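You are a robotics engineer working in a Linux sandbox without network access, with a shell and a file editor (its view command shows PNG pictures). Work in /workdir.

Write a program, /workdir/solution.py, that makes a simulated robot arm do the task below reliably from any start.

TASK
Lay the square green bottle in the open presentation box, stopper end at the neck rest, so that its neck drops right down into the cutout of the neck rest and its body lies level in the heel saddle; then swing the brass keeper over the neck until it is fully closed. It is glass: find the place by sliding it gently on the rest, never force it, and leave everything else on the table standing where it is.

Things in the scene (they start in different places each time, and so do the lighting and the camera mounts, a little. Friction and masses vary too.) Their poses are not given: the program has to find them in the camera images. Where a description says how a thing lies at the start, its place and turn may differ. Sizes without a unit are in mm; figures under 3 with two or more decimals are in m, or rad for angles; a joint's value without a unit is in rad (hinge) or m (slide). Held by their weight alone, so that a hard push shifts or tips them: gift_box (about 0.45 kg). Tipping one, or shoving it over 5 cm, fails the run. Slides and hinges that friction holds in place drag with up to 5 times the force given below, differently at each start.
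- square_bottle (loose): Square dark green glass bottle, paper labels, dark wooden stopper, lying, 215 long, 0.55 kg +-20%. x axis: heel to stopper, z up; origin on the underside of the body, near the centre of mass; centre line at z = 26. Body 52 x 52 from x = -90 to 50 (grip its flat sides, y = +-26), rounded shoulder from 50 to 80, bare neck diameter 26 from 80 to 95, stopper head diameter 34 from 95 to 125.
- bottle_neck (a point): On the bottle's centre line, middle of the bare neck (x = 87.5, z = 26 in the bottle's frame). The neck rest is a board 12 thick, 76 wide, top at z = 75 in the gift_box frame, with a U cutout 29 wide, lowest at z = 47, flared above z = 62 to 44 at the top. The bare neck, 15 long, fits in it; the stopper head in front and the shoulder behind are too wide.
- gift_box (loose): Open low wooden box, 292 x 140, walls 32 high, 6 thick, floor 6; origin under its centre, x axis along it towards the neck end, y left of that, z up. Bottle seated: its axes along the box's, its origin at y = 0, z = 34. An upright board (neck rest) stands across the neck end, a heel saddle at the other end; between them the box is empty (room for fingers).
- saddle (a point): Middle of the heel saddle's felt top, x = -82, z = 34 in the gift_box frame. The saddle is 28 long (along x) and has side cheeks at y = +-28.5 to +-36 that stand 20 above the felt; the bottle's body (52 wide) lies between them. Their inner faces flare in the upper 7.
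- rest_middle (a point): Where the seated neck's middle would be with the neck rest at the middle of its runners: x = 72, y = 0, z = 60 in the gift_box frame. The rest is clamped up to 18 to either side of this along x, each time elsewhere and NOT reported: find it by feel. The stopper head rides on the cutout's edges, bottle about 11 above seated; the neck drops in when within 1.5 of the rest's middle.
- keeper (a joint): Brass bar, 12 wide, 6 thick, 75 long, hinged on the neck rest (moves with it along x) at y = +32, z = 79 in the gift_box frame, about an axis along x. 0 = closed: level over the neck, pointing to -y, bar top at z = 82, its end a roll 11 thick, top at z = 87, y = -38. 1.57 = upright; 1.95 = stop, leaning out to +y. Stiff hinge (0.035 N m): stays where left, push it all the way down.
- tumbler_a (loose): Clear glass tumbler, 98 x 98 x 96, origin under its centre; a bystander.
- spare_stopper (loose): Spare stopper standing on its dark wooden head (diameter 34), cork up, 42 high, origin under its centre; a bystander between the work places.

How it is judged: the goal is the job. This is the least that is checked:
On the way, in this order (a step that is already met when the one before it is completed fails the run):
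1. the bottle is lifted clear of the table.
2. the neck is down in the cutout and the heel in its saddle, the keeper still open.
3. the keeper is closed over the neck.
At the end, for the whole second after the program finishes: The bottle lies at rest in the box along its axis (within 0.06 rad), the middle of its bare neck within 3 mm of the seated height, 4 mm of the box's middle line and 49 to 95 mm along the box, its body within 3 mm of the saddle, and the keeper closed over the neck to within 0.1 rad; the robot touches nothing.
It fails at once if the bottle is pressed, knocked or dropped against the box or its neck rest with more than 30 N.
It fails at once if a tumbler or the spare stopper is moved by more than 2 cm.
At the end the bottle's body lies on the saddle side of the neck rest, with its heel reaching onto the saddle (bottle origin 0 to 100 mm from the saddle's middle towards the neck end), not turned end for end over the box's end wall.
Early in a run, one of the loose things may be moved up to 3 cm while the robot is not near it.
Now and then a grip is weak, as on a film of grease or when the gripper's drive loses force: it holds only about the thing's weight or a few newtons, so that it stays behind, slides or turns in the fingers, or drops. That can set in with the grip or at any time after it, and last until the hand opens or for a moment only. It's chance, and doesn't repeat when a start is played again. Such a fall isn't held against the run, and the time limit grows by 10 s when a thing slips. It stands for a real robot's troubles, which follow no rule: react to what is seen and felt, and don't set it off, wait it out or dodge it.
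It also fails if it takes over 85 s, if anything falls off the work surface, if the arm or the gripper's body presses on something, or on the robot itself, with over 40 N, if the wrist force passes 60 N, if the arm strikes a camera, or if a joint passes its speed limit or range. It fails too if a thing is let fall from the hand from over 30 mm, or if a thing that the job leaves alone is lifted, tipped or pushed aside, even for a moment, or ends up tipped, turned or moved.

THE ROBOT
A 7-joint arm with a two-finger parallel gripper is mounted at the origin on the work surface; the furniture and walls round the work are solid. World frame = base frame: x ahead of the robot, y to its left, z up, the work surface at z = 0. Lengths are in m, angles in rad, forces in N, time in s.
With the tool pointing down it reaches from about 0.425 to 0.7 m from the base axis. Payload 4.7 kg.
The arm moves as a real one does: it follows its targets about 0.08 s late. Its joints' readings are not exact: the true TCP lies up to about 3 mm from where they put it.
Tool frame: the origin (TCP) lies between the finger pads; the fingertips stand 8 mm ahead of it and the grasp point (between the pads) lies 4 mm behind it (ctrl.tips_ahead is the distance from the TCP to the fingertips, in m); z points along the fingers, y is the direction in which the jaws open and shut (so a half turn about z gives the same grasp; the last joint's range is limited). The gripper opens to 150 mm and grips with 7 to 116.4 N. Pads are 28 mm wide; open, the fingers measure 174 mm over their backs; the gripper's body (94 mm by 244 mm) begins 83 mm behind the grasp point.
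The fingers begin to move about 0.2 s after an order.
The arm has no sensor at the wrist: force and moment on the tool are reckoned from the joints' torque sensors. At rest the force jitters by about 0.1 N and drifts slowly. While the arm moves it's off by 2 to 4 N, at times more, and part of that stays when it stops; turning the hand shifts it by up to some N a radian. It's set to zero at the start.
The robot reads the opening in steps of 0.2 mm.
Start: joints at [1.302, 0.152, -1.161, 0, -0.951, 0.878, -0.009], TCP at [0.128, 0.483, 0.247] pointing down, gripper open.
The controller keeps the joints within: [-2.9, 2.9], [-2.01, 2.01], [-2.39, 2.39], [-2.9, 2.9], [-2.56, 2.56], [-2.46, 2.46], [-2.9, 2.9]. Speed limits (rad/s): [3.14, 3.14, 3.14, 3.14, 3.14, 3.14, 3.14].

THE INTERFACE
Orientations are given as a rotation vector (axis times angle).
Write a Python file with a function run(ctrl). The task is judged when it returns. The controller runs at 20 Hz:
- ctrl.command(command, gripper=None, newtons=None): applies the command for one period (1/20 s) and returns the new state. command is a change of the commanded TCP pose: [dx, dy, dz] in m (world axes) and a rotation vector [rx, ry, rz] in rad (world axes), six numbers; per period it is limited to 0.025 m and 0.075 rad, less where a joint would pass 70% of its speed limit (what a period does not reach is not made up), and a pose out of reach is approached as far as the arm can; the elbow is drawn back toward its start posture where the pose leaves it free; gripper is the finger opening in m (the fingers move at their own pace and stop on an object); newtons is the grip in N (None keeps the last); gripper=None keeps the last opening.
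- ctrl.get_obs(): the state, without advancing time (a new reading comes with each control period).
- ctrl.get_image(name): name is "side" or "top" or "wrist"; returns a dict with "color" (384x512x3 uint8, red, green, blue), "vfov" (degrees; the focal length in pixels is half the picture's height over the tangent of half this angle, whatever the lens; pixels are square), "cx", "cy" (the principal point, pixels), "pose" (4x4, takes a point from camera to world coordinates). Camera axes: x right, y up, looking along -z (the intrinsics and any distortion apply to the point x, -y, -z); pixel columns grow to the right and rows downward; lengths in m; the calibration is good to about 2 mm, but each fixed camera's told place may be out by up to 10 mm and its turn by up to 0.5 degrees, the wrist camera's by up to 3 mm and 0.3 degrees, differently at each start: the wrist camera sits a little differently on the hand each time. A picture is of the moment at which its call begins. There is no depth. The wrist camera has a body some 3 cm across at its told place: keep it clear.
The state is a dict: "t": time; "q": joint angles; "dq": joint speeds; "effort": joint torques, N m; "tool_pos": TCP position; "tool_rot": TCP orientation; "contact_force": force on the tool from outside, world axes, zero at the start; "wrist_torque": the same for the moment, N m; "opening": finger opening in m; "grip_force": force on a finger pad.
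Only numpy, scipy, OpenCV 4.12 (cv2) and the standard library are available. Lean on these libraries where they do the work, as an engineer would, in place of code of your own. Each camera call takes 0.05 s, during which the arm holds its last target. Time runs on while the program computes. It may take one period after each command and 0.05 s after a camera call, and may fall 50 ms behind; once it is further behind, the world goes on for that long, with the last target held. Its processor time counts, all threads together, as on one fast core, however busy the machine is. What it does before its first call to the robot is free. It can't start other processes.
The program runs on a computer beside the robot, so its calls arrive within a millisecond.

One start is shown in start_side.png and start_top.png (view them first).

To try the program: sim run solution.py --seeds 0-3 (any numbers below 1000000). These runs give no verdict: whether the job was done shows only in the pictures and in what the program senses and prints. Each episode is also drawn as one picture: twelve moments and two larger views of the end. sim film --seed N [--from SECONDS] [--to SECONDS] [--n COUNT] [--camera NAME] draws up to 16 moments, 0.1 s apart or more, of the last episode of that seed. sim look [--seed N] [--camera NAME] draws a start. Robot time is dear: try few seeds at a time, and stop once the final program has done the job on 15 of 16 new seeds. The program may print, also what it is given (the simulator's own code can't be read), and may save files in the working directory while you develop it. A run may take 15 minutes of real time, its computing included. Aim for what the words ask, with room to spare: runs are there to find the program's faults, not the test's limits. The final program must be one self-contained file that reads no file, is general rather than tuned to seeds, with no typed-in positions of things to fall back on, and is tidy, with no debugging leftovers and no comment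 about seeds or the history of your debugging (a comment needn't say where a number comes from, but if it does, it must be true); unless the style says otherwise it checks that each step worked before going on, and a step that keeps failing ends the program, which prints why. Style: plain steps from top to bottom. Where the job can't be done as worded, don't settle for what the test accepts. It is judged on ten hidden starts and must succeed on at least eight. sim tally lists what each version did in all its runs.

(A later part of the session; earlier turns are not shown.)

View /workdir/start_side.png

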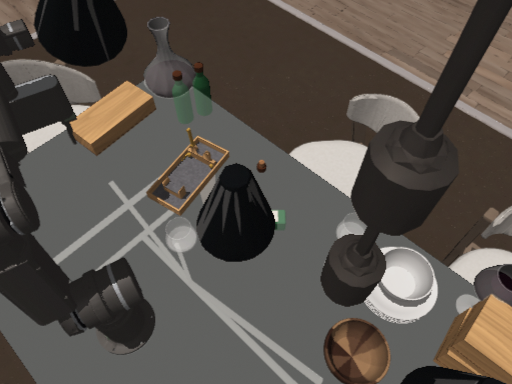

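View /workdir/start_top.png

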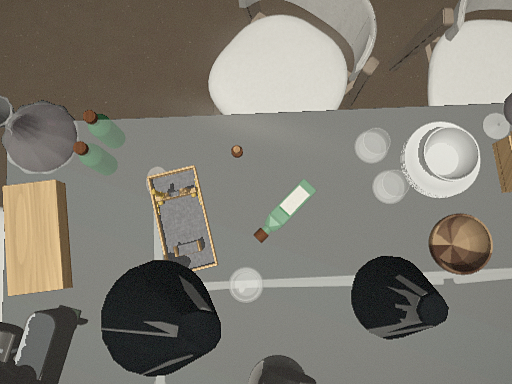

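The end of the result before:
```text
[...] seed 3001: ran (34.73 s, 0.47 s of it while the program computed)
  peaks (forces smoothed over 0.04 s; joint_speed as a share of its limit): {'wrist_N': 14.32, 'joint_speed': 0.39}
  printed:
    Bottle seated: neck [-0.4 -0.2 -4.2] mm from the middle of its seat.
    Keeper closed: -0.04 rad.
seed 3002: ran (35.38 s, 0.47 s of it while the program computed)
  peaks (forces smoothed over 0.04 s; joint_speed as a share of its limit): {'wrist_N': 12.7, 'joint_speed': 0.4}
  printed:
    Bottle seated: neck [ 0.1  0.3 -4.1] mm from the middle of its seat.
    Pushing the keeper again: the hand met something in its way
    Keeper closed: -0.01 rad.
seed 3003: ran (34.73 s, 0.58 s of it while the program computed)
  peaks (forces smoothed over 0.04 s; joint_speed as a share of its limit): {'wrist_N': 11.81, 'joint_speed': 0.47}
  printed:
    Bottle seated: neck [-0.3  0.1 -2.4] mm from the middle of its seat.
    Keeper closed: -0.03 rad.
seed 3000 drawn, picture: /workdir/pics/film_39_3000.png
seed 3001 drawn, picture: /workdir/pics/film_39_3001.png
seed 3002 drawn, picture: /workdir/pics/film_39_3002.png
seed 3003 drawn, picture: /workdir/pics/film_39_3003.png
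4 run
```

```bash
cd /workdir; sim film --seed 3002 --from 22.5 --to 27 --n 16 --camera wrist
```

View /workdir/pics/part_7_3002.png

View /workdir/pics/film_39_3002.png

```text
picture: /workdir/pics/part_7_3002.png
```

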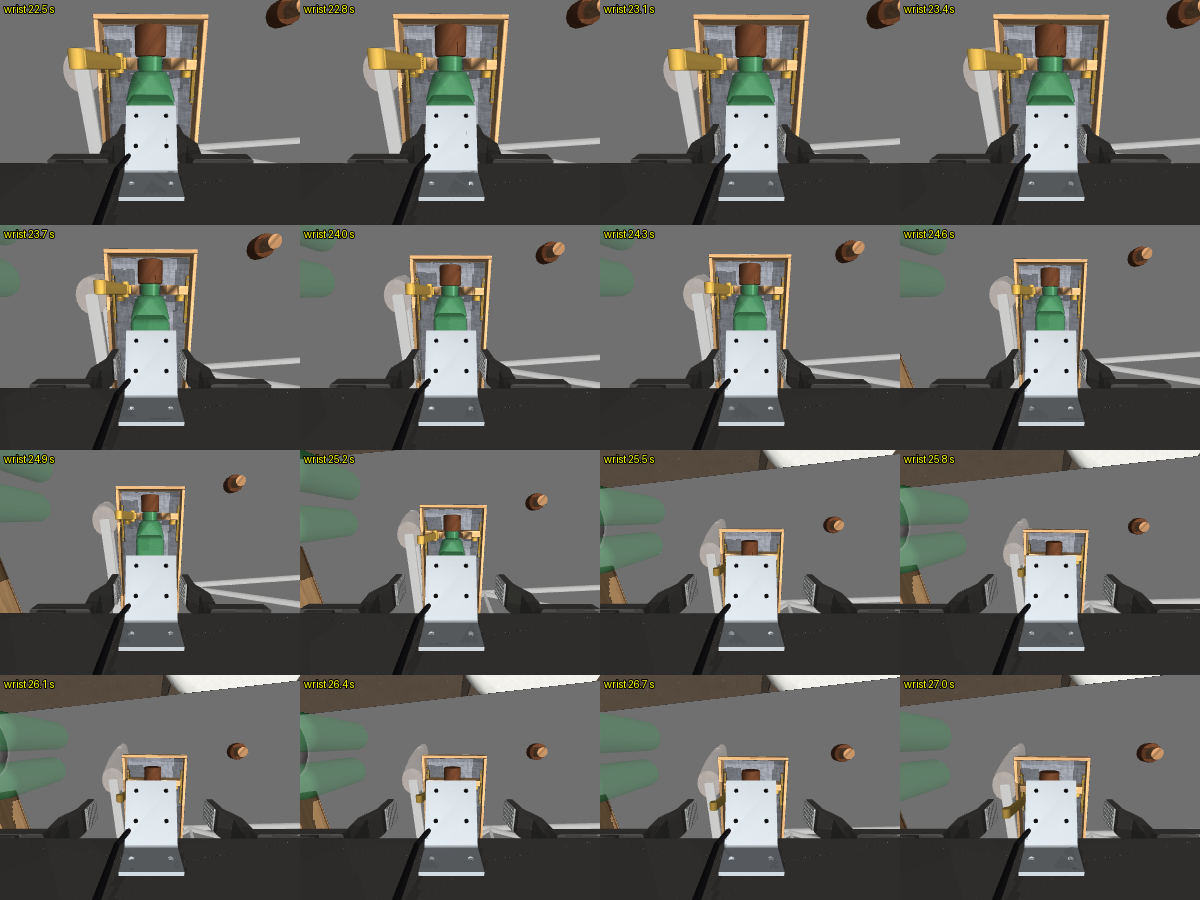

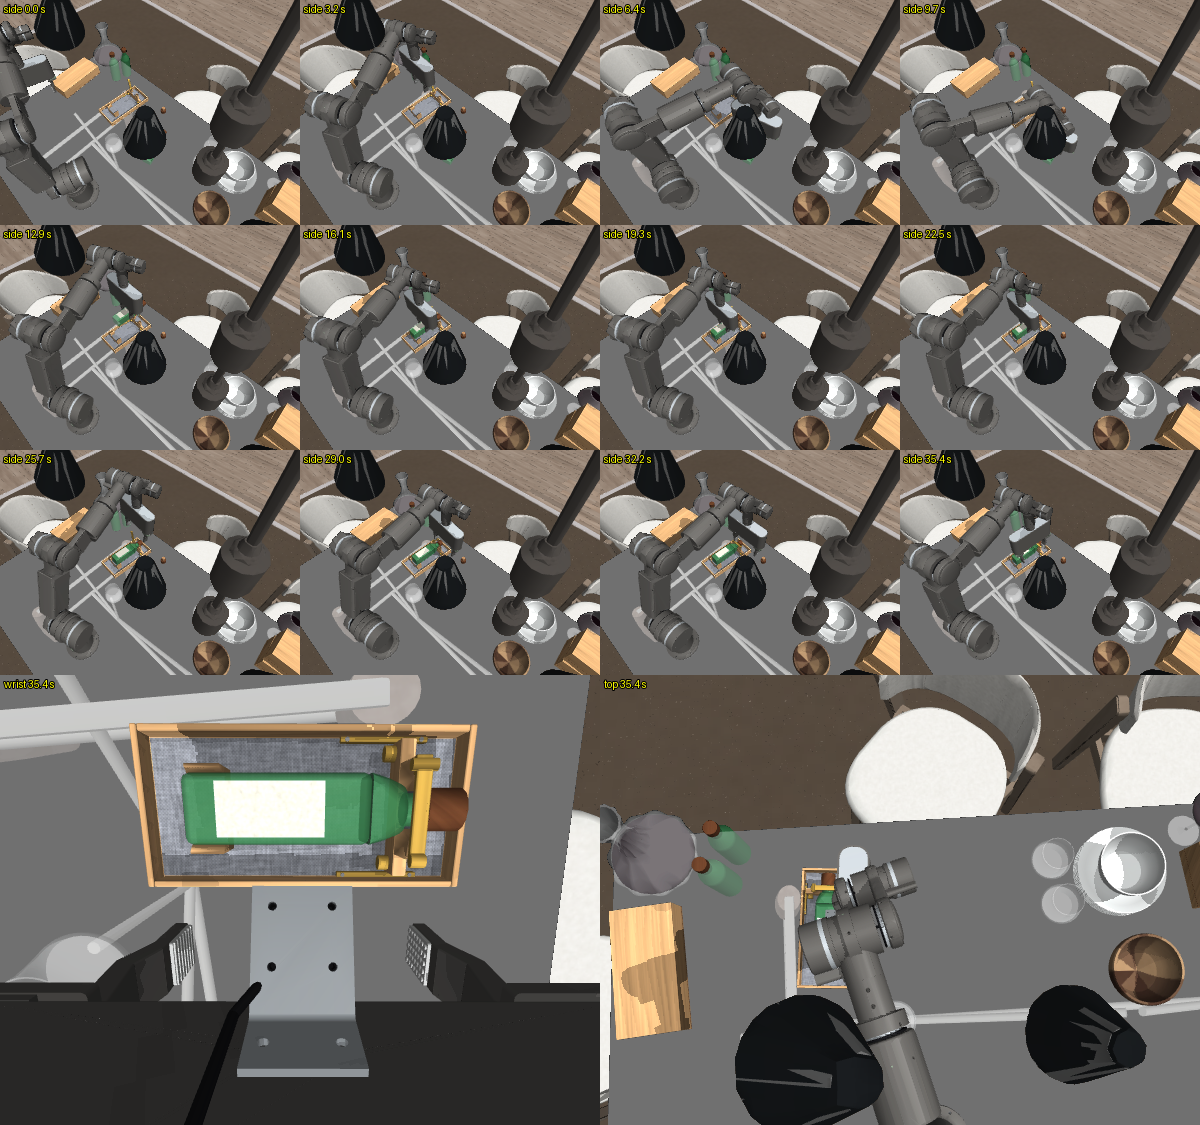

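```bash
cd /workdir && cat -n solution.py
```

```bash
cd /workdir && sim tally | tail -30; cat ed.py
```

```text
     1	"""Lay the square bottle in the presentation box and close the keeper over its neck.
     2	
     3	The top camera gives rough places. The wrist camera, which looks down on the neck of the held bottle,
     4	gives exact ones. The last millimetres are found by sliding the stopper head lightly on the neck rest.
     5	
     6	Poses are 4x4 matrices in the world frame. The "hand" frame has its origin at the TCP, z up along the
     7	fingers, x towards the wrist camera and y along the jaws' travel. The "rest" frame is the box's frame
     8	shifted along its x to the middle of the neck rest.
     9	"""
    10	from functools import partial
    11	from itertools import product
    12	
    13	import cv2
    14	import numpy as np
    15	from numpy.linalg import inv, norm
    16	from scipy.optimize import least_squares
    17	from scipy.spatial.transform import Rotation
    18	
    19	cv2.setNumThreads(1)
    20	
    21	NECK_X = 0.0875        # middle of the bare neck along the bottle
    22	REST_X = 0.072         # neck rest at the middle of its runners, along the box
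    23	LYING_Z = 0.026        # centre line of the bottle on the table
    24	SEATED_Z = 0.060       # centre line of the bottle seated in the box
    25	RIDING = 0.011         # height above seated with the stopper head on the cutout's edges
    26	SHORT = 0.019          # the slide starts this far short of where the rest is seen
    27	TRAVEL_Z = 0.192       # TCP height: a held bottle clears the upright keeper and the elbow clears the high lamp
    28	WORK_WIDTH = 0.40      # the table is crowded with tableware beyond this far to either side
    29	MAX_TWIST = 2.83       # turn of the hand against the arm's plane that the last joint allows
    30	OPEN = 0.076           # jaw opening round the bottle
    31	BODY = (0.047, 0.122)      # half sizes of the gripper's body
    32	FINGERS = (0.016, 0.052)   # and of the pair of fingers at that opening
    33	GRIP = 50.0            # N
    34	KEEPER_OPEN = np.arange(1.45, 2.0, 0.02)   # angles at which the keeper is looked for
    35	KEEPER_SHUT = np.arange(0.0, 0.4, 0.05)
    36	TOUCH = 2.5            # N with which the bottle is laid on the rest
    37	BUMP = 20.0            # N at which any move is given up
    38	
    39	
    40	class Failure(Exception):
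    41	    """The job cannot go on."""
    42	
    43	
    44	class Setback(Exception):
    45	    """A step did not work; the bottle can be put down and taken afresh."""
    46	
    47	
    48	class Bump(Setback):
    49	    """The hand met something, so the box may not be where it was seen."""
    50	
    51	
    52	# ---------------------------------------------------------------- geometry
    53	
    54	def pose(x=0.0, y=0.0, z=0.0, yaw=0.0, pitch=0.0, roll=0.0):
    55	    T = np.eye(4)
    56	    T[:3, :3] = Rotation.from_euler("ZYX", [yaw, pitch, roll]).as_matrix()
    57	    T[:3, 3] = x, y, z
    58	    return T
    59	
    60	
    61	def numbers(T):
    62	    """x, y, z, yaw, pitch, roll of a pose."""
    63	    return np.r_[T[:3, 3], Rotation.from_matrix(T[:3, :3]).as_euler("ZYX")]
    64	
    65	
    66	def apply(T, points):
    67	    return np.asarray(points) @ T[:3, :3].T + T[:3, 3]
    68	
    69	
    70	def wrap(angle):
    71	    return (angle + np.pi) % (2 * np.pi) - np.pi
    72	
    73	
    74	def azimuth(T):
    75	    return np.arctan2(T[1, 3], T[0, 3])
    76	
    77	
    78	def section(x, half, corner):
    79	    """Points round a square with rounded corners (a circle if corner == half) across the x axis."""
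    80	    a = (np.arange(32) + 0.5) * np.pi / 16
    81	    ring = np.c_[np.cos(a), np.sin(a)]
    82	    return np.c_[np.full(32, x), corner * ring + (half - corner) * np.sign(ring)]
    83	
    84	
    85	# Outlines as convex parts, each with the colour that tells it from its background.
    86	# The bottle's frame here has its origin on the centre line; the keeper's is that of keeper_frame().
    87	BOTTLE_PARTS = [
    88	    ("green", np.vstack([section(-0.090, 0.0225, 0.002), section(-0.087, 0.0254, 0.002), section(0.045, 0.0254, 0.002),
    89	                         section(0.062, 0.024, 0.018), section(0.076, 0.0197, 0.0197), section(0.08, 0.0142, 0.0142)])),
    90	    ("green", np.vstack([section(x, 0.01285, 0.01285) for x in (0.078, 0.097)])),
    91	    ("brown", np.vstack([section(x, r, r) for x, r in
    92	                         ((0.095, 0.0157), (0.096, 0.0167), (0.124, 0.0167), (0.125, 0.0157))])),
    93	]
    94	KEEPER_PARTS = [
    95	    ("brass", np.array([[x, y, z] for x in (-0.0058, 0.0058) for y in (-0.070, -0.012) for z in (-0.003, 0.003)])),
    96	    ("brass", np.vstack([section(x, 0.0053, 0.0053) for x in (-0.0058, 0.0058)]) + [0, -0.0696, 0.0025]),
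    97	]
    98	
    99	
   100	def keeper_frame(rest, angle):
   101	    """Frame on the keeper's hinge: the bar runs along its -y, top side towards z."""
   102	    return rest @ pose(y=0.032, z=0.079, roll=-angle)
   103	
   104	
   105	# ---------------------------------------------------------------- vision
   106	
   107	class View:
   108	    """One camera picture, its colour contrasts and its projection."""
   109	
   110	    def __init__(self, shot, on_wrist):
   111	        rgb = shot["color"].astype(np.float32)
   112	        self.from_world = inv(shot["pose"])
   113	        self.focal = rgb.shape[0] / 2 / np.tan(np.radians(shot["vfov"]) / 2)
   114	        self.centre = np.array([shot["cx"], shot["cy"]])
   115	        r, g, b = cv2.split(rgb)
   116	        total = r + g + b + 30
   117	        self.contrast = {"wood": r - b, "green": g - (r + b) / 2, "brown": r - 1.25 * g,
   118	                         "brass": 100 * np.log((g + 4) / (b + 4))}
   119	        self.likeness = {"wood": np.clip(((r - b) / total - 0.03) / 0.10, 0, 1),
   120	                         "green": np.clip(((g - np.maximum(r, b)) / total - 0.02) / 0.04, 0, 1),
   121	                         "brown": np.clip(((r - g) / total - 0.06) / 0.06, 0, 1)}
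   122	        self.clear = np.zeros(r.shape, np.float32)
   123	        self.clear[2:-2, 2:-2] = 1
   124	        if on_wrist:  # the hand fills these parts of the picture
   125	            self.clear[200:] = 0
   126	            self.clear[165:, 186:326] = 0
   127	
   128	    def project(self, points):
   129	        p = apply(self.from_world, points)
   130	        return self.centre + self.focal * np.stack([p[..., 0], -p[..., 1]], -1) / -p[..., 2:]
   131	
   132	    def mask(self, T, parts):
   133	        mask = np.zeros(self.clear.shape, np.uint8)
   134	        for _, part in parts:
   135	            cv2.fillConvexPoly(mask, cv2.convexHull(self.project(apply(T, part)).round().astype(np.int32)), 1)
   136	        return mask
   137	
   138	    def hide(self, T, parts):
   139	        """Leave the pixels covered by a thing out of later measurements."""
   140	        self.clear[cv2.dilate(self.mask(T, parts), None) > 0] = 0
   141	
   142	
   143	def sample(image, pixels):
   144	    return cv2.remap(image, pixels.astype(np.float32), None, cv2.INTER_LINEAR)
   145	
   146	
   147	def patch(x, y, x0, x1, half):
   148	    return (x >= x0) & (x <= x1) & (abs(y) <= half)
   149	
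   150	
   151	def against(inside, around):
   152	    around = around & ~inside
   153	    return inside / inside.sum() - around / around.sum()
   154	
   155	
   156	def box_pattern(x, y):
   157	    rim = patch(x, y, -0.148, 0.148, 0.072) & ~patch(x, y, -0.138, 0.138, 0.062)
   158	    beside = patch(x, y, -0.160, 0.160, 0.084) & ~patch(x, y, -0.125, 0.125, 0.050)
   159	    rest = against(patch(x, y, 0.054, 0.096, 0.050), patch(x, y, -0.050, 0.030, 0.050))
   160	    return {"wood": against(rim, beside) + 0.5 * rest}
   161	
   162	
   163	def bottle_pattern(x, y):
   164	    label = patch(x, y, -0.068, 0.014, 0.020)
   165	    glass = patch(x, y, -0.090, 0.062, 0.026) | patch(x, y, 0.060, 0.094, 0.015)
   166	    return {"green": against(glass & ~label, patch(x, y, -0.110, 0.125, 0.045)) - 0.2 * label / label.sum(),
   167	            "brown": 0.5 * against(patch(x, y, 0.095, 0.125, 0.017), patch(x, y, 0.080, 0.140, 0.032))}
   168	
   169	
   170	def stopper_pattern(x, y):
   171	    return {"wood": (np.hypot(x, y) < 0.017) / 57 - ((np.hypot(x, y) > 0.026) & (np.hypot(x, y) < 0.04)) / 60}
   172	
   173	
   174	def search(view, pattern, z, centre, span, yaws):
   175	    """Best match of a pattern lying level at height z, within span of centre and in the arm's reach: (score, pose)."""
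   176	    cell, n = 0.004, 42
   177	    axis = cell * np.arange(-n - int(span / cell), n + int(span / cell) + 1)
   178	    gx, gy = np.meshgrid(centre[0] + axis, centre[1] + axis)
   179	    pixels = view.project(np.dstack([gx, gy, np.full_like(gx, z)]))
   180	    maps = {name: sample(image * view.clear, pixels) for name, image in view.likeness.items()}
   181	    gx, gy = gx[n:-n, n:-n], gy[n:-n, n:-n]
   182	    in_reach = ((np.hypot(gx, gy) > 0.33) & (np.hypot(gx, gy) < 0.75) & (abs(gy) < WORK_WIDTH)).astype(np.uint8)
   183	    tx, ty = np.meshgrid(*[cell * np.arange(-n, n + 1)] * 2)
   184	    best = 0.0, pose(*centre[:2], z)
   185	    for yaw in yaws:
   186	        layers = pattern(np.cos(yaw) * tx + np.sin(yaw) * ty, np.cos(yaw) * ty - np.sin(yaw) * tx)
   187	        scores = sum(cv2.matchTemplate(maps[k], t.astype(np.float32), cv2.TM_CCORR) for k, t in layers.items())
   188	        _, score, _, (i, j) = cv2.minMaxLoc(scores, in_reach)
   189	        if score > best[0]:
   190	            best = score, pose(gx[j, i], gy[j, i], z, yaw)
   191	    return best
   192	
   193	
   194	def edge_points(view, T, colour, start, end):
   195	    """Points along a model edge and its normal in the picture; the thing lies to the left of start -> end."""
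   196	    a, b = view.project(apply(T, [start, end]))
   197	    length = np.linalg.norm(b - a) + 1e-9
   198	    count = max(1, int(length / 3))
   199	    points = start + np.outer((np.arange(count) + 0.5) / count, np.subtract(end, start))
   200	    return [(colour, p, np.array([a[1] - b[1], b[0] - a[0]]) / length) for p in points]
   201	
   202	
   203	def rim_edges(view, T):
   204	    corners = np.array([[1, 1, 1], [-1, 1, 1], [-1, -1, 1], [1, -1, 1]]) * [0.146, 0.070, 0.032]
   205	    return [e for i in range(4) for e in edge_points(view, T, "wood", corners[i - 1], corners[i])]
   206	
   207	
   208	def outline_edges(parts, view, T):
   209	    pixels = [view.project(apply(T, part)).astype(np.float32) for _, part in parts]
   210	    hulls = [cv2.convexHull(p, clockwise=True, returnPoints=False).ravel() for p in pixels]
   211	    edges = []
   212	    for k, ((colour, part), hull) in enumerate(zip(parts, hulls)):
   213	        others = [pixels[m][hulls[m]] for m in range(len(parts)) if m != k]
   214	        own = [e for i, j in zip(np.roll(hull, 1), hull) for e in edge_points(view, T, colour, part[i], part[j])]
   215	        for edge, pixel in zip(own, view.project(apply(T, [e[1] for e in own]))):
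   216	            if all(cv2.pointPolygonTest(other, tuple(pixel), True) < -1.5 for other in others):
   217	                edges.append(edge)
   218	    return edges
   219	
   220	
   221	bottle_edges = partial(outline_edges, BOTTLE_PARTS)
   222	keeper_edges = partial(outline_edges, KEEPER_PARTS)
   223	
   224	
   225	def find_edges(view, T, edges, reach):
   226	    """For each model edge point, the strongest fall of its colour within reach pixels along its normal."""
   227	    colours, points, normals = map(np.array, zip(*edges))
   228	    steps = np.arange(-reach - 1.5, reach + 1.6, 0.5)
   229	    at = view.project(apply(T, points))
   230	    lines = at[:, None] + steps[:, None] * normals[:, None]
   231	    profile = np.zeros(lines.shape[:2])
   232	    for colour in set(colours):
   233	        profile[colours == colour] = sample(view.contrast[colour], lines[colours == colour])
   234	    fall = profile[:, :-4] - profile[:, 4:]
   235	    rows, peak = np.arange(len(fall)), 1 + fall[:, 1:-1].argmax(1)
   236	    low, top, high = (fall[rows, peak + i] for i in (-1, 0, 1))
   237	    offset = steps[2:-2][peak] + 0.25 * (high - low) / np.maximum(2 * top - low - high, 1e-6)
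   238	    visible = sample(view.clear, lines).min(1) > 0.99
   239	    good = visible & (top > 8) & (top >= low) & (top >= high)
   240	    return points[good], normals[good], (at + offset[:, None] * normals)[good], visible.sum()
   241	
   242	
   243	def fit(views, edges_of, guess, leeway, reaches=(8, 4, 2.5)):
   244	    """Fit a model's edges to the pictures. leeway: how far x, y, z, yaw, pitch, roll (in the model's
   245	    own frame) may be expected to differ from guess. Returns the pose and the share of edge points
   246	    confirmed in the worst picture."""
   247	    leeway, x = np.array(leeway), np.zeros(6)
   248	
   249	    def misfit(x, found):
   250	        T = guess @ pose(*(x * leeway))
   251	        return [((v.project(apply(T, p)) - at) * n).sum(1) for v, (p, n, at, _) in zip(views, found)]
   252	
   253	    for reach in reaches:
   254	        T = guess @ pose(*(x * leeway))
   255	        found = [find_edges(v, T, edges_of(v, T), reach) for v in views]
   256	        if sum(len(f[0]) for f in found) < 12:
   257	            return guess, 0.0
   258	        x = least_squares(lambda x: np.concatenate(misfit(x, found) + [0.5 * x]), x, loss="cauchy",
   259	                          f_scale=reach / 5, max_nfev=10, ftol=1e-3).x
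   260	    shares = [(abs(m) < 1.2).sum() / max(f[3], 1) for m, f in zip(misfit(x, found), found)]
   261	    return guess @ pose(*(x * leeway)), min(shares)
   262	
   263	
   264	def search_keeper(view, box, places, angles):
   265	    """Rough place of the neck rest along the box and rough angle of its keeper: the best supported outline."""
   266	    shifts = np.outer(places - places.mean(), box[:3, 0])[:, None]
   267	    rest = box @ pose(places.mean())
   268	    not_wood = (1 - view.likeness["wood"]) * view.clear
   269	    rest_top = apply(rest, list(product((-0.004, 0, 0.004), (-0.035, -0.031, -0.027), (0.075,))))
   270	    off_rest = sample(not_wood, view.project(rest_top + shifts)).mean(axis=1)
   271	    scores = []
   272	    for angle in angles:
   273	        T = keeper_frame(rest, angle)
   274	        _, points, normals = map(np.array, zip(*keeper_edges(view, T)))
   275	        at = view.project(apply(T, points) + shifts)
   276	        inside, outside = at - 2 * normals, at + 2 * normals
   277	        fall = np.clip((sample(view.contrast["brass"], inside) - sample(view.contrast["brass"], outside)) / 20, 0, 1)
   278	        support = (fall - 0.2 - 0.6 * sample(not_wood, inside)) * sample(view.clear, at)
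   279	        scores.append(support.sum(axis=1) - 15 * off_rest)
   280	    i, j = np.unravel_index(np.argmax(scores), np.shape(scores))
   281	    return places[j], angles[i]
   282	
   283	
   284	# ---------------------------------------------------------------- motion
< truncated lines 285-569 >
...@ bottle
   570	        self.seen = self.see(view, hand, self.bottle)
   571	
   572	    @staticmethod
   573	    def see(view, hand, guess):
   574	        seen, share = fit([view], bottle_edges, hand @ guess, [0.01, 0.002, 0.01, 0.01, 0.1, 0], (10, 4, 2.5))
   575	        if share < 0.6:
   576	            raise Setback("the bottle has turned or slid far in the fingers")
   577	        return inv(hand) @ seen
   578	
   579	    def slipped(self, view, hand):
   580	        """True if the bottle has moved in the fingers; its new place is then taken over."""
   581	        seen = self.see(view, hand, self.seen)
   582	        if np.all(abs((seen - self.seen) @ [NECK_X, 0, 0, 1])[:3] < [0.002, 0.0025, 0.003]):
   583	            return False
   584	        self.bottle, self.seen = seen @ inv(self.seen) @ self.bottle, seen
   585	        return True
   586	
   587	
   588	def pick_up(robot, bottle, box):
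   589	    grasp = seating_grasp(bottle, box)
   590	    approach(robot, grasp)
   591	    seen, share = fit([robot.look()], bottle_edges, bottle, [0.005, 0.005, 0.01, 0.02, 0.02, 0])
   592	    if share < 0.5 or norm(seen[:2, 3] - bottle[:2, 3]) > 0.006:
   593	        raise Setback("the bottle has moved")
   594	    grip(robot, grasp, GRIP)
   595	    hold = Hold(robot, bottle)
   596	    robot.move(pose(z=0.02) @ robot.target, speed=0.1)
   597	    robot.wait(0.2)
   598	    if hold.slipped(robot.look(), robot.hand()):
   599	        raise Setback("the bottle slipped as it was lifted")
   600	    robot.to_height()
   601	    return hold
   602	
   603	
   604	def put_down(robot, lowest, speed, newtons):
   605	    """Lower a held bottle on to what is under it, at most to the height lowest, let go and withdraw upwards."""
   606	    if robot.holding:
   607	        robot.holding = False
   608	        robot.lower(robot.target[2, 3] - (lowest - 0.004), speed, newtons)
   609	    robot.set_jaws(OPEN)
   610	    robot.to_height()
   611	
   612	
   613	def put_back(robot):
   614	    """Return a bottle that is still held to where it was taken from, and empty the hand."""
   615	    if robot.holding:
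   616	        try:
   617	            robot.move(pose(z=robot.target[2, 3] - robot.grasp[2, 3]) @ robot.grasp, via_radius=0.5)
   618	        except Setback as setback:
   619	            print("On the way back:", setback)
   620	    put_down(robot, LYING_Z, 0.04 if robot.holding and robot.grasp[2, 3] < LYING_Z else 0.02, 10)
   621	
   622	
   623	class Box:
   624	    """The box, the place of its neck rest and the angle of its keeper, as the wrist camera sees them."""
   625	
   626	    def __init__(self, view, rough):
   627	        self.pose = pose(z=-rough[2, 3]) @ rough
   628	        self.rest_x, self.angle = REST_X, None  # until the keeper has been seen from near by
   629	        self.find_rim(view)
   630	
   631	    @property
   632	    def rest(self):
   633	        return self.pose @ pose(self.rest_x)
   634	
   635	    def find_rim(self, view):
   636	        """Refine the box's pose; if its rim is not all where it was, search round about."""
   637	        def refine(guess):
   638	            return fit([view], rim_edges, guess, [0.02, 0.02, 0.005, 0.1, 0, 0], (12, 6, 2.5))
   639	
   640	        fits = [refine(self.pose)]
   641	        if fits[0][1] < 0.88:
   642	            yaws = numbers(self.pose)[3] + np.arange(-0.4, 0.4, 0.04)
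   643	            fits.append(refine(pose(z=-0.032) @ search(view, box_pattern, 0.032, self.pose[:2, 3], 0.07, yaws)[1]))
   644	        seen, share = max(fits, key=lambda result: result[1])
   645	        if share < 0.6:
   646	            raise Setback("the box's rim is not clear in the wrist picture")
   647	        self.pose = seen
   648	
   649	    def find_keeper(self, view, angles):
   650	        """Measure the rest's place and the keeper's angle. False if the picture does not show them well."""
   651	        span = 0.035 if self.angle is None else 0.008
   652	        rest_x, angle = search_keeper(view, self.pose, self.rest_x + np.arange(-span, span, 0.001), angles)
   653	        guess = keeper_frame(self.pose @ pose(rest_x), angle)
   654	        seen, share = fit([view], keeper_edges, guess, [0.004, 0, 0, 0, 0, 0.1], (4, 2.5))
   655	        if share < 0.35:
   656	            return False
   657	        change = numbers(inv(guess) @ seen)
   658	        self.rest_x, self.angle = rest_x + change[0], angle - change[5]
   659	        return True
   660	
   661	    def update(self, view):
   662	        self.find_rim(view)
   663	        self.find_keeper(view, KEEPER_OPEN)
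   664	
   665	    def seat(self, ahead=0.0, above=0.0):
   666	        """The bottle's pose when seated, shifted along the box and upwards."""
   667	        return self.rest @ pose(ahead - NECK_X, 0, SEATED_Z + above)
   668	
   669	    def neck_offset(self, bottle):
   670	        """Where the bottle's neck is against its seated place, along the box's axes."""
   671	        return apply(inv(self.seat()) @ bottle, [NECK_X, 0, 0]) - [NECK_X, 0, 0]
   672	
   673	
   674	def look_past_bottle(robot, hold):
   675	    """A wrist picture with the held bottle left out, and whether the bottle has slipped."""
   676	    view, hand = robot.look(), robot.hand()
   677	    slipped = hold.slipped(view, hand)
   678	    view.hide(hand @ hold.bottle, BOTTLE_PARTS)
   679	    return view, slipped
   680	
   681	
   682	def find_box(robot, rough):
   683	    robot.move(viewpoint(rough, 0.0), via_radius=0.55)
   684	    robot.take_bearings()
   685	    return Box(robot.look(), rough)
   686	
   687	
   688	def carry_to_box(robot, hold, box):
   689	    over_box = viewpoint(box.pose, -0.02) @ inv(hold.bottle)
   690	    robot.move(pose(z=TRAVEL_Z - over_box[2, 3]) @ over_box, via_radius=0.5)
   691	    robot.settle(0.003)
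   692	    box.find_rim(look_past_bottle(robot, hold)[0])
   693	
   694	
   695	def line_up(robot, hold, box):
   696	    """Bring the bottle level over its seat, a little short of it, so that the stopper head is over the rest."""
   697	    def hand_for(above):
   698	        seat = box.seat(-SHORT, above)
   699	        roll = np.clip(1.2 * lamp_room(seat @ inv(hold.bottle)), -0.045, 0)  # the saddle's play allows this much
   700	        return seat @ pose(roll=roll) @ inv(hold.bottle)
   701	
   702	    robot.move(hand_for(0.125), limit=10)
   703	    robot.move(hand_for(0.04), limit=10)
   704	    robot.take_bearings()
   705	    for _ in range(4):
   706	        box.update(look_past_bottle(robot, hold)[0])
   707	        along, sideways, _, yaw, _, _ = numbers(inv(box.seat(-SHORT)) @ robot.hand() @ hold.bottle)
   708	        if box.angle is not None and abs(along) < 0.008 and abs(sideways) < 0.0012 and abs(yaw) < 0.008:
   709	            break
   710	        robot.move(hand_for(0.03), speed=0.06, limit=10)
   711	        robot.settle()
   712	    if box.angle is None:
   713	        raise Setback("the open keeper is not clear in the wrist picture")
   714	    if abs(sideways) > 0.003 or abs(yaw) > 0.02:
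   715	        raise Setback("the bottle will not line up with the box")
   716	    robot.move(hand_for(RIDING + 0.006), speed=0.04, limit=8)
   717	    robot.settle()
   718	
   719	
   720	def slide_into_cutout(robot, hold, box):
   721	    """Glide the stopper head on to the rest and slide it along with a light touch until the neck drops in.
   722	
   723	    The slide halts where the picture puts the rest. If the rest still bears the head there, it goes on
   724	    to the places on either side.
   725	    """
   726	    def neck():
   727	        return box.neck_offset(robot.hand() @ hold.bottle)
   728	
   729	    def nudge(*shift):
   730	        robot.step(pose(*box.pose[:3, :3] @ shift) @ robot.target)
   731	
   732	    def slide(distance):
   733	        """Advance at 5 mm/s, then dwell, giving way in height and sideways. True once the neck has dropped."""
   734	        periods = int(abs(distance) / 0.00025) + 1
   735	        for period in range(periods + 36):
   736	            moving = period < periods
   737	            support = robot.force(2) - free
   738	            if norm(support) > 12:
   739	                raise Setback("the bottle catches on the rest")
   740	            up = np.clip((0.00005 if moving else 0.0001) * (support[2] - TOUCH), -0.00025, 0.0004)
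   741	            push = support @ box.pose[:3, 1]
   742	            aside = 0.00005 * (push - np.clip(push, -2, 2))
   743	            nudge(distance / periods * moving, aside, up)
   744	            if neck()[2] < RIDING / 2:
   745	                return True
   746	        return False
   747	
   748	    for _ in range(12):  # the force reading differs in motion, so its zero is taken under way
   749	        nudge(0.00025, 0, -0.0001)
   750	    free = robot.force(10)
   751	    dropped = slide(-0.0007 - box.neck_offset(robot.target @ hold.bottle)[0])
   752	    for place in (0.0, 0.002, -0.002, 0.004):
   753	        if dropped:
   754	            break
   755	        view, slipped = look_past_bottle(robot, hold)
   756	        if slipped:
   757	            raise Setback("the bottle has slipped in the fingers on the rest")
   758	        box.update(view)
   759	        dropped = slide(place - neck()[0])
   760	    if not dropped:
   761	        raise Setback("the neck does not drop into the cutout")
   762	    robot.lower(neck()[2] + 0.004, 0.005, TOUCH)
   763	
   764	
   765	def check_seated(robot, box):
   766	    robot.to_height(0.14)
   767	    robot.settle(0.002)
   768	    view = robot.look()
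   769	    bottle, share = fit([view], bottle_edges, box.seat(), [0.01, 0.005, 0.01, 0.02, 0.02, 0])
   770	    view.hide(bottle, BOTTLE_PARTS)
   771	    box.update(view)
   772	    offset, turn = box.neck_offset(bottle), numbers(inv(box.pose) @ bottle)[3]
   773	    in_seat = max(abs(offset[:2])) < 0.004 and -0.01 < offset[2] < 0.004 and abs(turn) < 0.05
   774	    if share < 0.6 or box.angle is None or not in_seat:
   775	        raise Setback("the bottle does not lie in its seat")
   776	    print(f"Bottle seated: neck {np.round(offset * 1000, 1)} mm from the middle of its seat.")
   777	
   778	
   779	def close_keeper(robot, box):
   780	    """Sweep the keeper over with the tip of the left finger and press it on to its stop."""
   781	    # Jaw opening and lean keep the hand's body and the arm towards the middle of the table.
   782	    opening = np.interp(azimuth(box.rest), [-0.15, 0.45], [0.05, 0.15])
   783	    lean = np.interp(azimuth(box.rest), [-0.3, 0.45], [-0.22, 0.13])
   784	    fingertip = pose(0, opening / 2, -robot.ctrl.tips_ahead)
   785	
   786	    def pushing(angle):
   787	        x, y, z = apply(keeper_frame(np.eye(4), min(angle, np.pi / 2)), [0, -0.058, 0.003])
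   788	        y += 0.058 * max(0.0, angle - np.pi / 2)  # a keeper that leans outwards is pushed level
   789	        return box.rest @ pose(x, y, z, roll=lean) @ inv(fingertip)
   790	
   791	    first = box.angle + 0.35
   792	    robot.to_height()
   793	    robot.step(gripper=opening)
   794	    robot.move(pose(z=TRAVEL_Z - pushing(first)[2, 3]) @ pushing(first))
   795	    robot.move(pushing(first), speed=0.15, limit=10)
   796	    robot.settle(0.002)
   797	    robot.follow(map(pushing, np.arange(first, 0.15, -0.035)), limit=15)
   798	    robot.wait(0.2)
   799	    pressed = robot.lower(0.02, 0.01, 7.0)
   800	    robot.to_height(0.14)
   801	    if not pressed:
   802	        raise Setback("the keeper's stop was not felt")
   803	
   804	
   805	def check_closed(robot, box):
   806	    """Seen aslant from the heel end, a keeper that is not right down runs askew in the picture."""
   807	    quarter_turn = np.copysign(np.pi / 2, azimuth(box.rest) - 0.15)
   808	    robot.move(pose(z=0.14 - TRAVEL_Z) @ viewpoint(box.rest @ pose(-0.09, yaw=quarter_turn), 0.083))
   809	    robot.settle(0.002)
   810	    view = robot.look()
   811	    box.find_rim(view)
   812	    if not box.find_keeper(view, KEEPER_SHUT):
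   813	        raise Setback("the keeper is not seen over the neck")
   814	    if box.angle > 0.07:
   815	        raise Setback(f"the keeper stands {box.angle:.2f} rad open")
   816	    print(f"Keeper closed: {box.angle:.2f} rad.")
   817	
   818	
   819	# ---------------------------------------------------------------- the job
   820	
   821	def lay_bottle_in_box(robot):
   822	    """Find, take and seat the bottle; after a setback it is put down, found again and taken afresh."""
   823	    rough_bottle = box = None
   824	    for _ in range(6):
   825	        bottle = None
   826	        try:
   827	            if rough_bottle is None:
   828	                rough_box, rough_bottle, stopper = survey(robot)
   829	            if box is None:
   830	                box = find_box(robot, rough_box)
   831	            bottle = find_bottle(robot, rough_bottle)
   832	            if lies_awkwardly(bottle, box):
   833	                bottle = find_bottle(robot, shift_bottle(robot, bottle, box, stopper))
   834	            if twist(bottle) > MAX_TWIST:
   835	                raise Setback("the bottle's neck still points at the robot")
   836	            hold = pick_up(robot, bottle, box)
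   837	            carry_to_box(robot, hold, box)
   838	            try:
   839	                line_up(robot, hold, box)
   840	                slide_into_cutout(robot, hold, box)
   841	                robot.set_jaws(OPEN)
   842	            except Setback as setback:
   843	                print("Laying the bottle down as it is:", setback)
   844	                put_down(robot, SEATED_Z, 0.008, 4)
   845	            check_seated(robot, box)
   846	            return box
   847	        except Setback as setback:
   848	            print("Starting again:", setback)
   849	            put_back(robot)
   850	            if isinstance(setback, Bump):
   851	                box = None
   852	            if bottle is None:  # not found from the wrist: ask the top camera again
   853	                rough_bottle = None
   854	            else:
   855	                rough_bottle = bottle if norm(robot.hand()[:2, 3] - bottle[:2, 3]) < 0.08 else robot.hand()
   856	    raise Failure("the bottle could not be seated")
   857	
   858	
   859	def shut_keeper(robot, box):
   860	    for _ in range(3):
   861	        try:
   862	            close_keeper(robot, box)
   863	            check_closed(robot, box)
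   864	            return
   865	        except Setback as setback:
   866	            print("Pushing the keeper again:", setback)
   867	    raise Failure("the keeper could not be closed")
   868	
   869	
   870	def run(ctrl):
   871	    robot = Robot(ctrl)
   872	    robot.step(gripper=OPEN, newtons=GRIP)
   873	    try:
   874	        box = lay_bottle_in_box(robot)
   875	        shut_keeper(robot, box)
   876	    except (Failure, Setback) as failure:
   877	        print("Stopped:", failure)
```

```text
versions 1-10: 12 runs
version 11, p3.py: 1 runs, on seeds 13; peak wrist force 6 N, highest fall 0 mm, largest shift of a thing to be left alone 0 mm
version 12, dbg.py: 2 runs, on seeds 12,49; peak wrist force 12 N, highest fall 0 mm, largest shift of a thing to be left alone 0 mm
version 13, dbg.py: 1 runs, on seeds 49; peak wrist force 12 N, highest fall 1 mm, largest shift of a thing to be left alone 0 mm
version 14, dbg.py: 3 runs, on seeds 29,49,67; peak wrist force 13 N, highest fall 0 mm, largest shift of a thing to be left alone 0 mm
version 15, dbg.py: 1 runs, on seeds 2; peak wrist force 12 N, highest fall 0 mm, largest shift of a thing to be left alone 0 mm
version 16, dbg.py: 1 runs, on seeds 5; peak wrist force 16 N, highest fall 4 mm, largest shift of a thing to be left alone 0 mm
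version 17, solution.py: 4 runs, on seeds 1000-1003; peak wrist force 35 N, highest fall 0 mm, largest shift of a thing to be left alone 0 mm
version 18, dbg.py: 2 runs, on seeds 1001,1003; peak wrist force 4 N, highest fall 0 mm, largest shift of a thing to be left alone 0 mm
version 19, dbg.py: 2 runs, on seeds 1001,1003; peak wrist force 13 N, highest fall 0 mm, largest shift of a thing to be left alone 0 mm
version 20, solution.py: 4 runs, on seeds 2000-2003; peak wrist force 14 N, highest fall 1 mm, largest shift of a thing to be left alone 0 mm
version 21, dbg.py: 1 runs, on seeds 2000; peak wrist force 9 N, highest fall 0 mm, largest shift of a thing to be left alone 0 mm
version 22, solution.py as it stands: 5 runs, on seeds 2000,3000-3003; peak wrist force 14 N, highest fall 0 mm, largest shift of a thing to be left alone 0 mm
s=open('/workdir/solution.py').read()
def rep(a,b):
    global s
    assert s.count(a)==1,a
    s=s.replace(a,b)
def between(a,b,new):
    global s
    i=s.index(a);j=s.index(b,i) if b else len(s)
    s=s[:i]+new+s[j:]
def save(): open('/workdir/solution.py','w').write(s)
```

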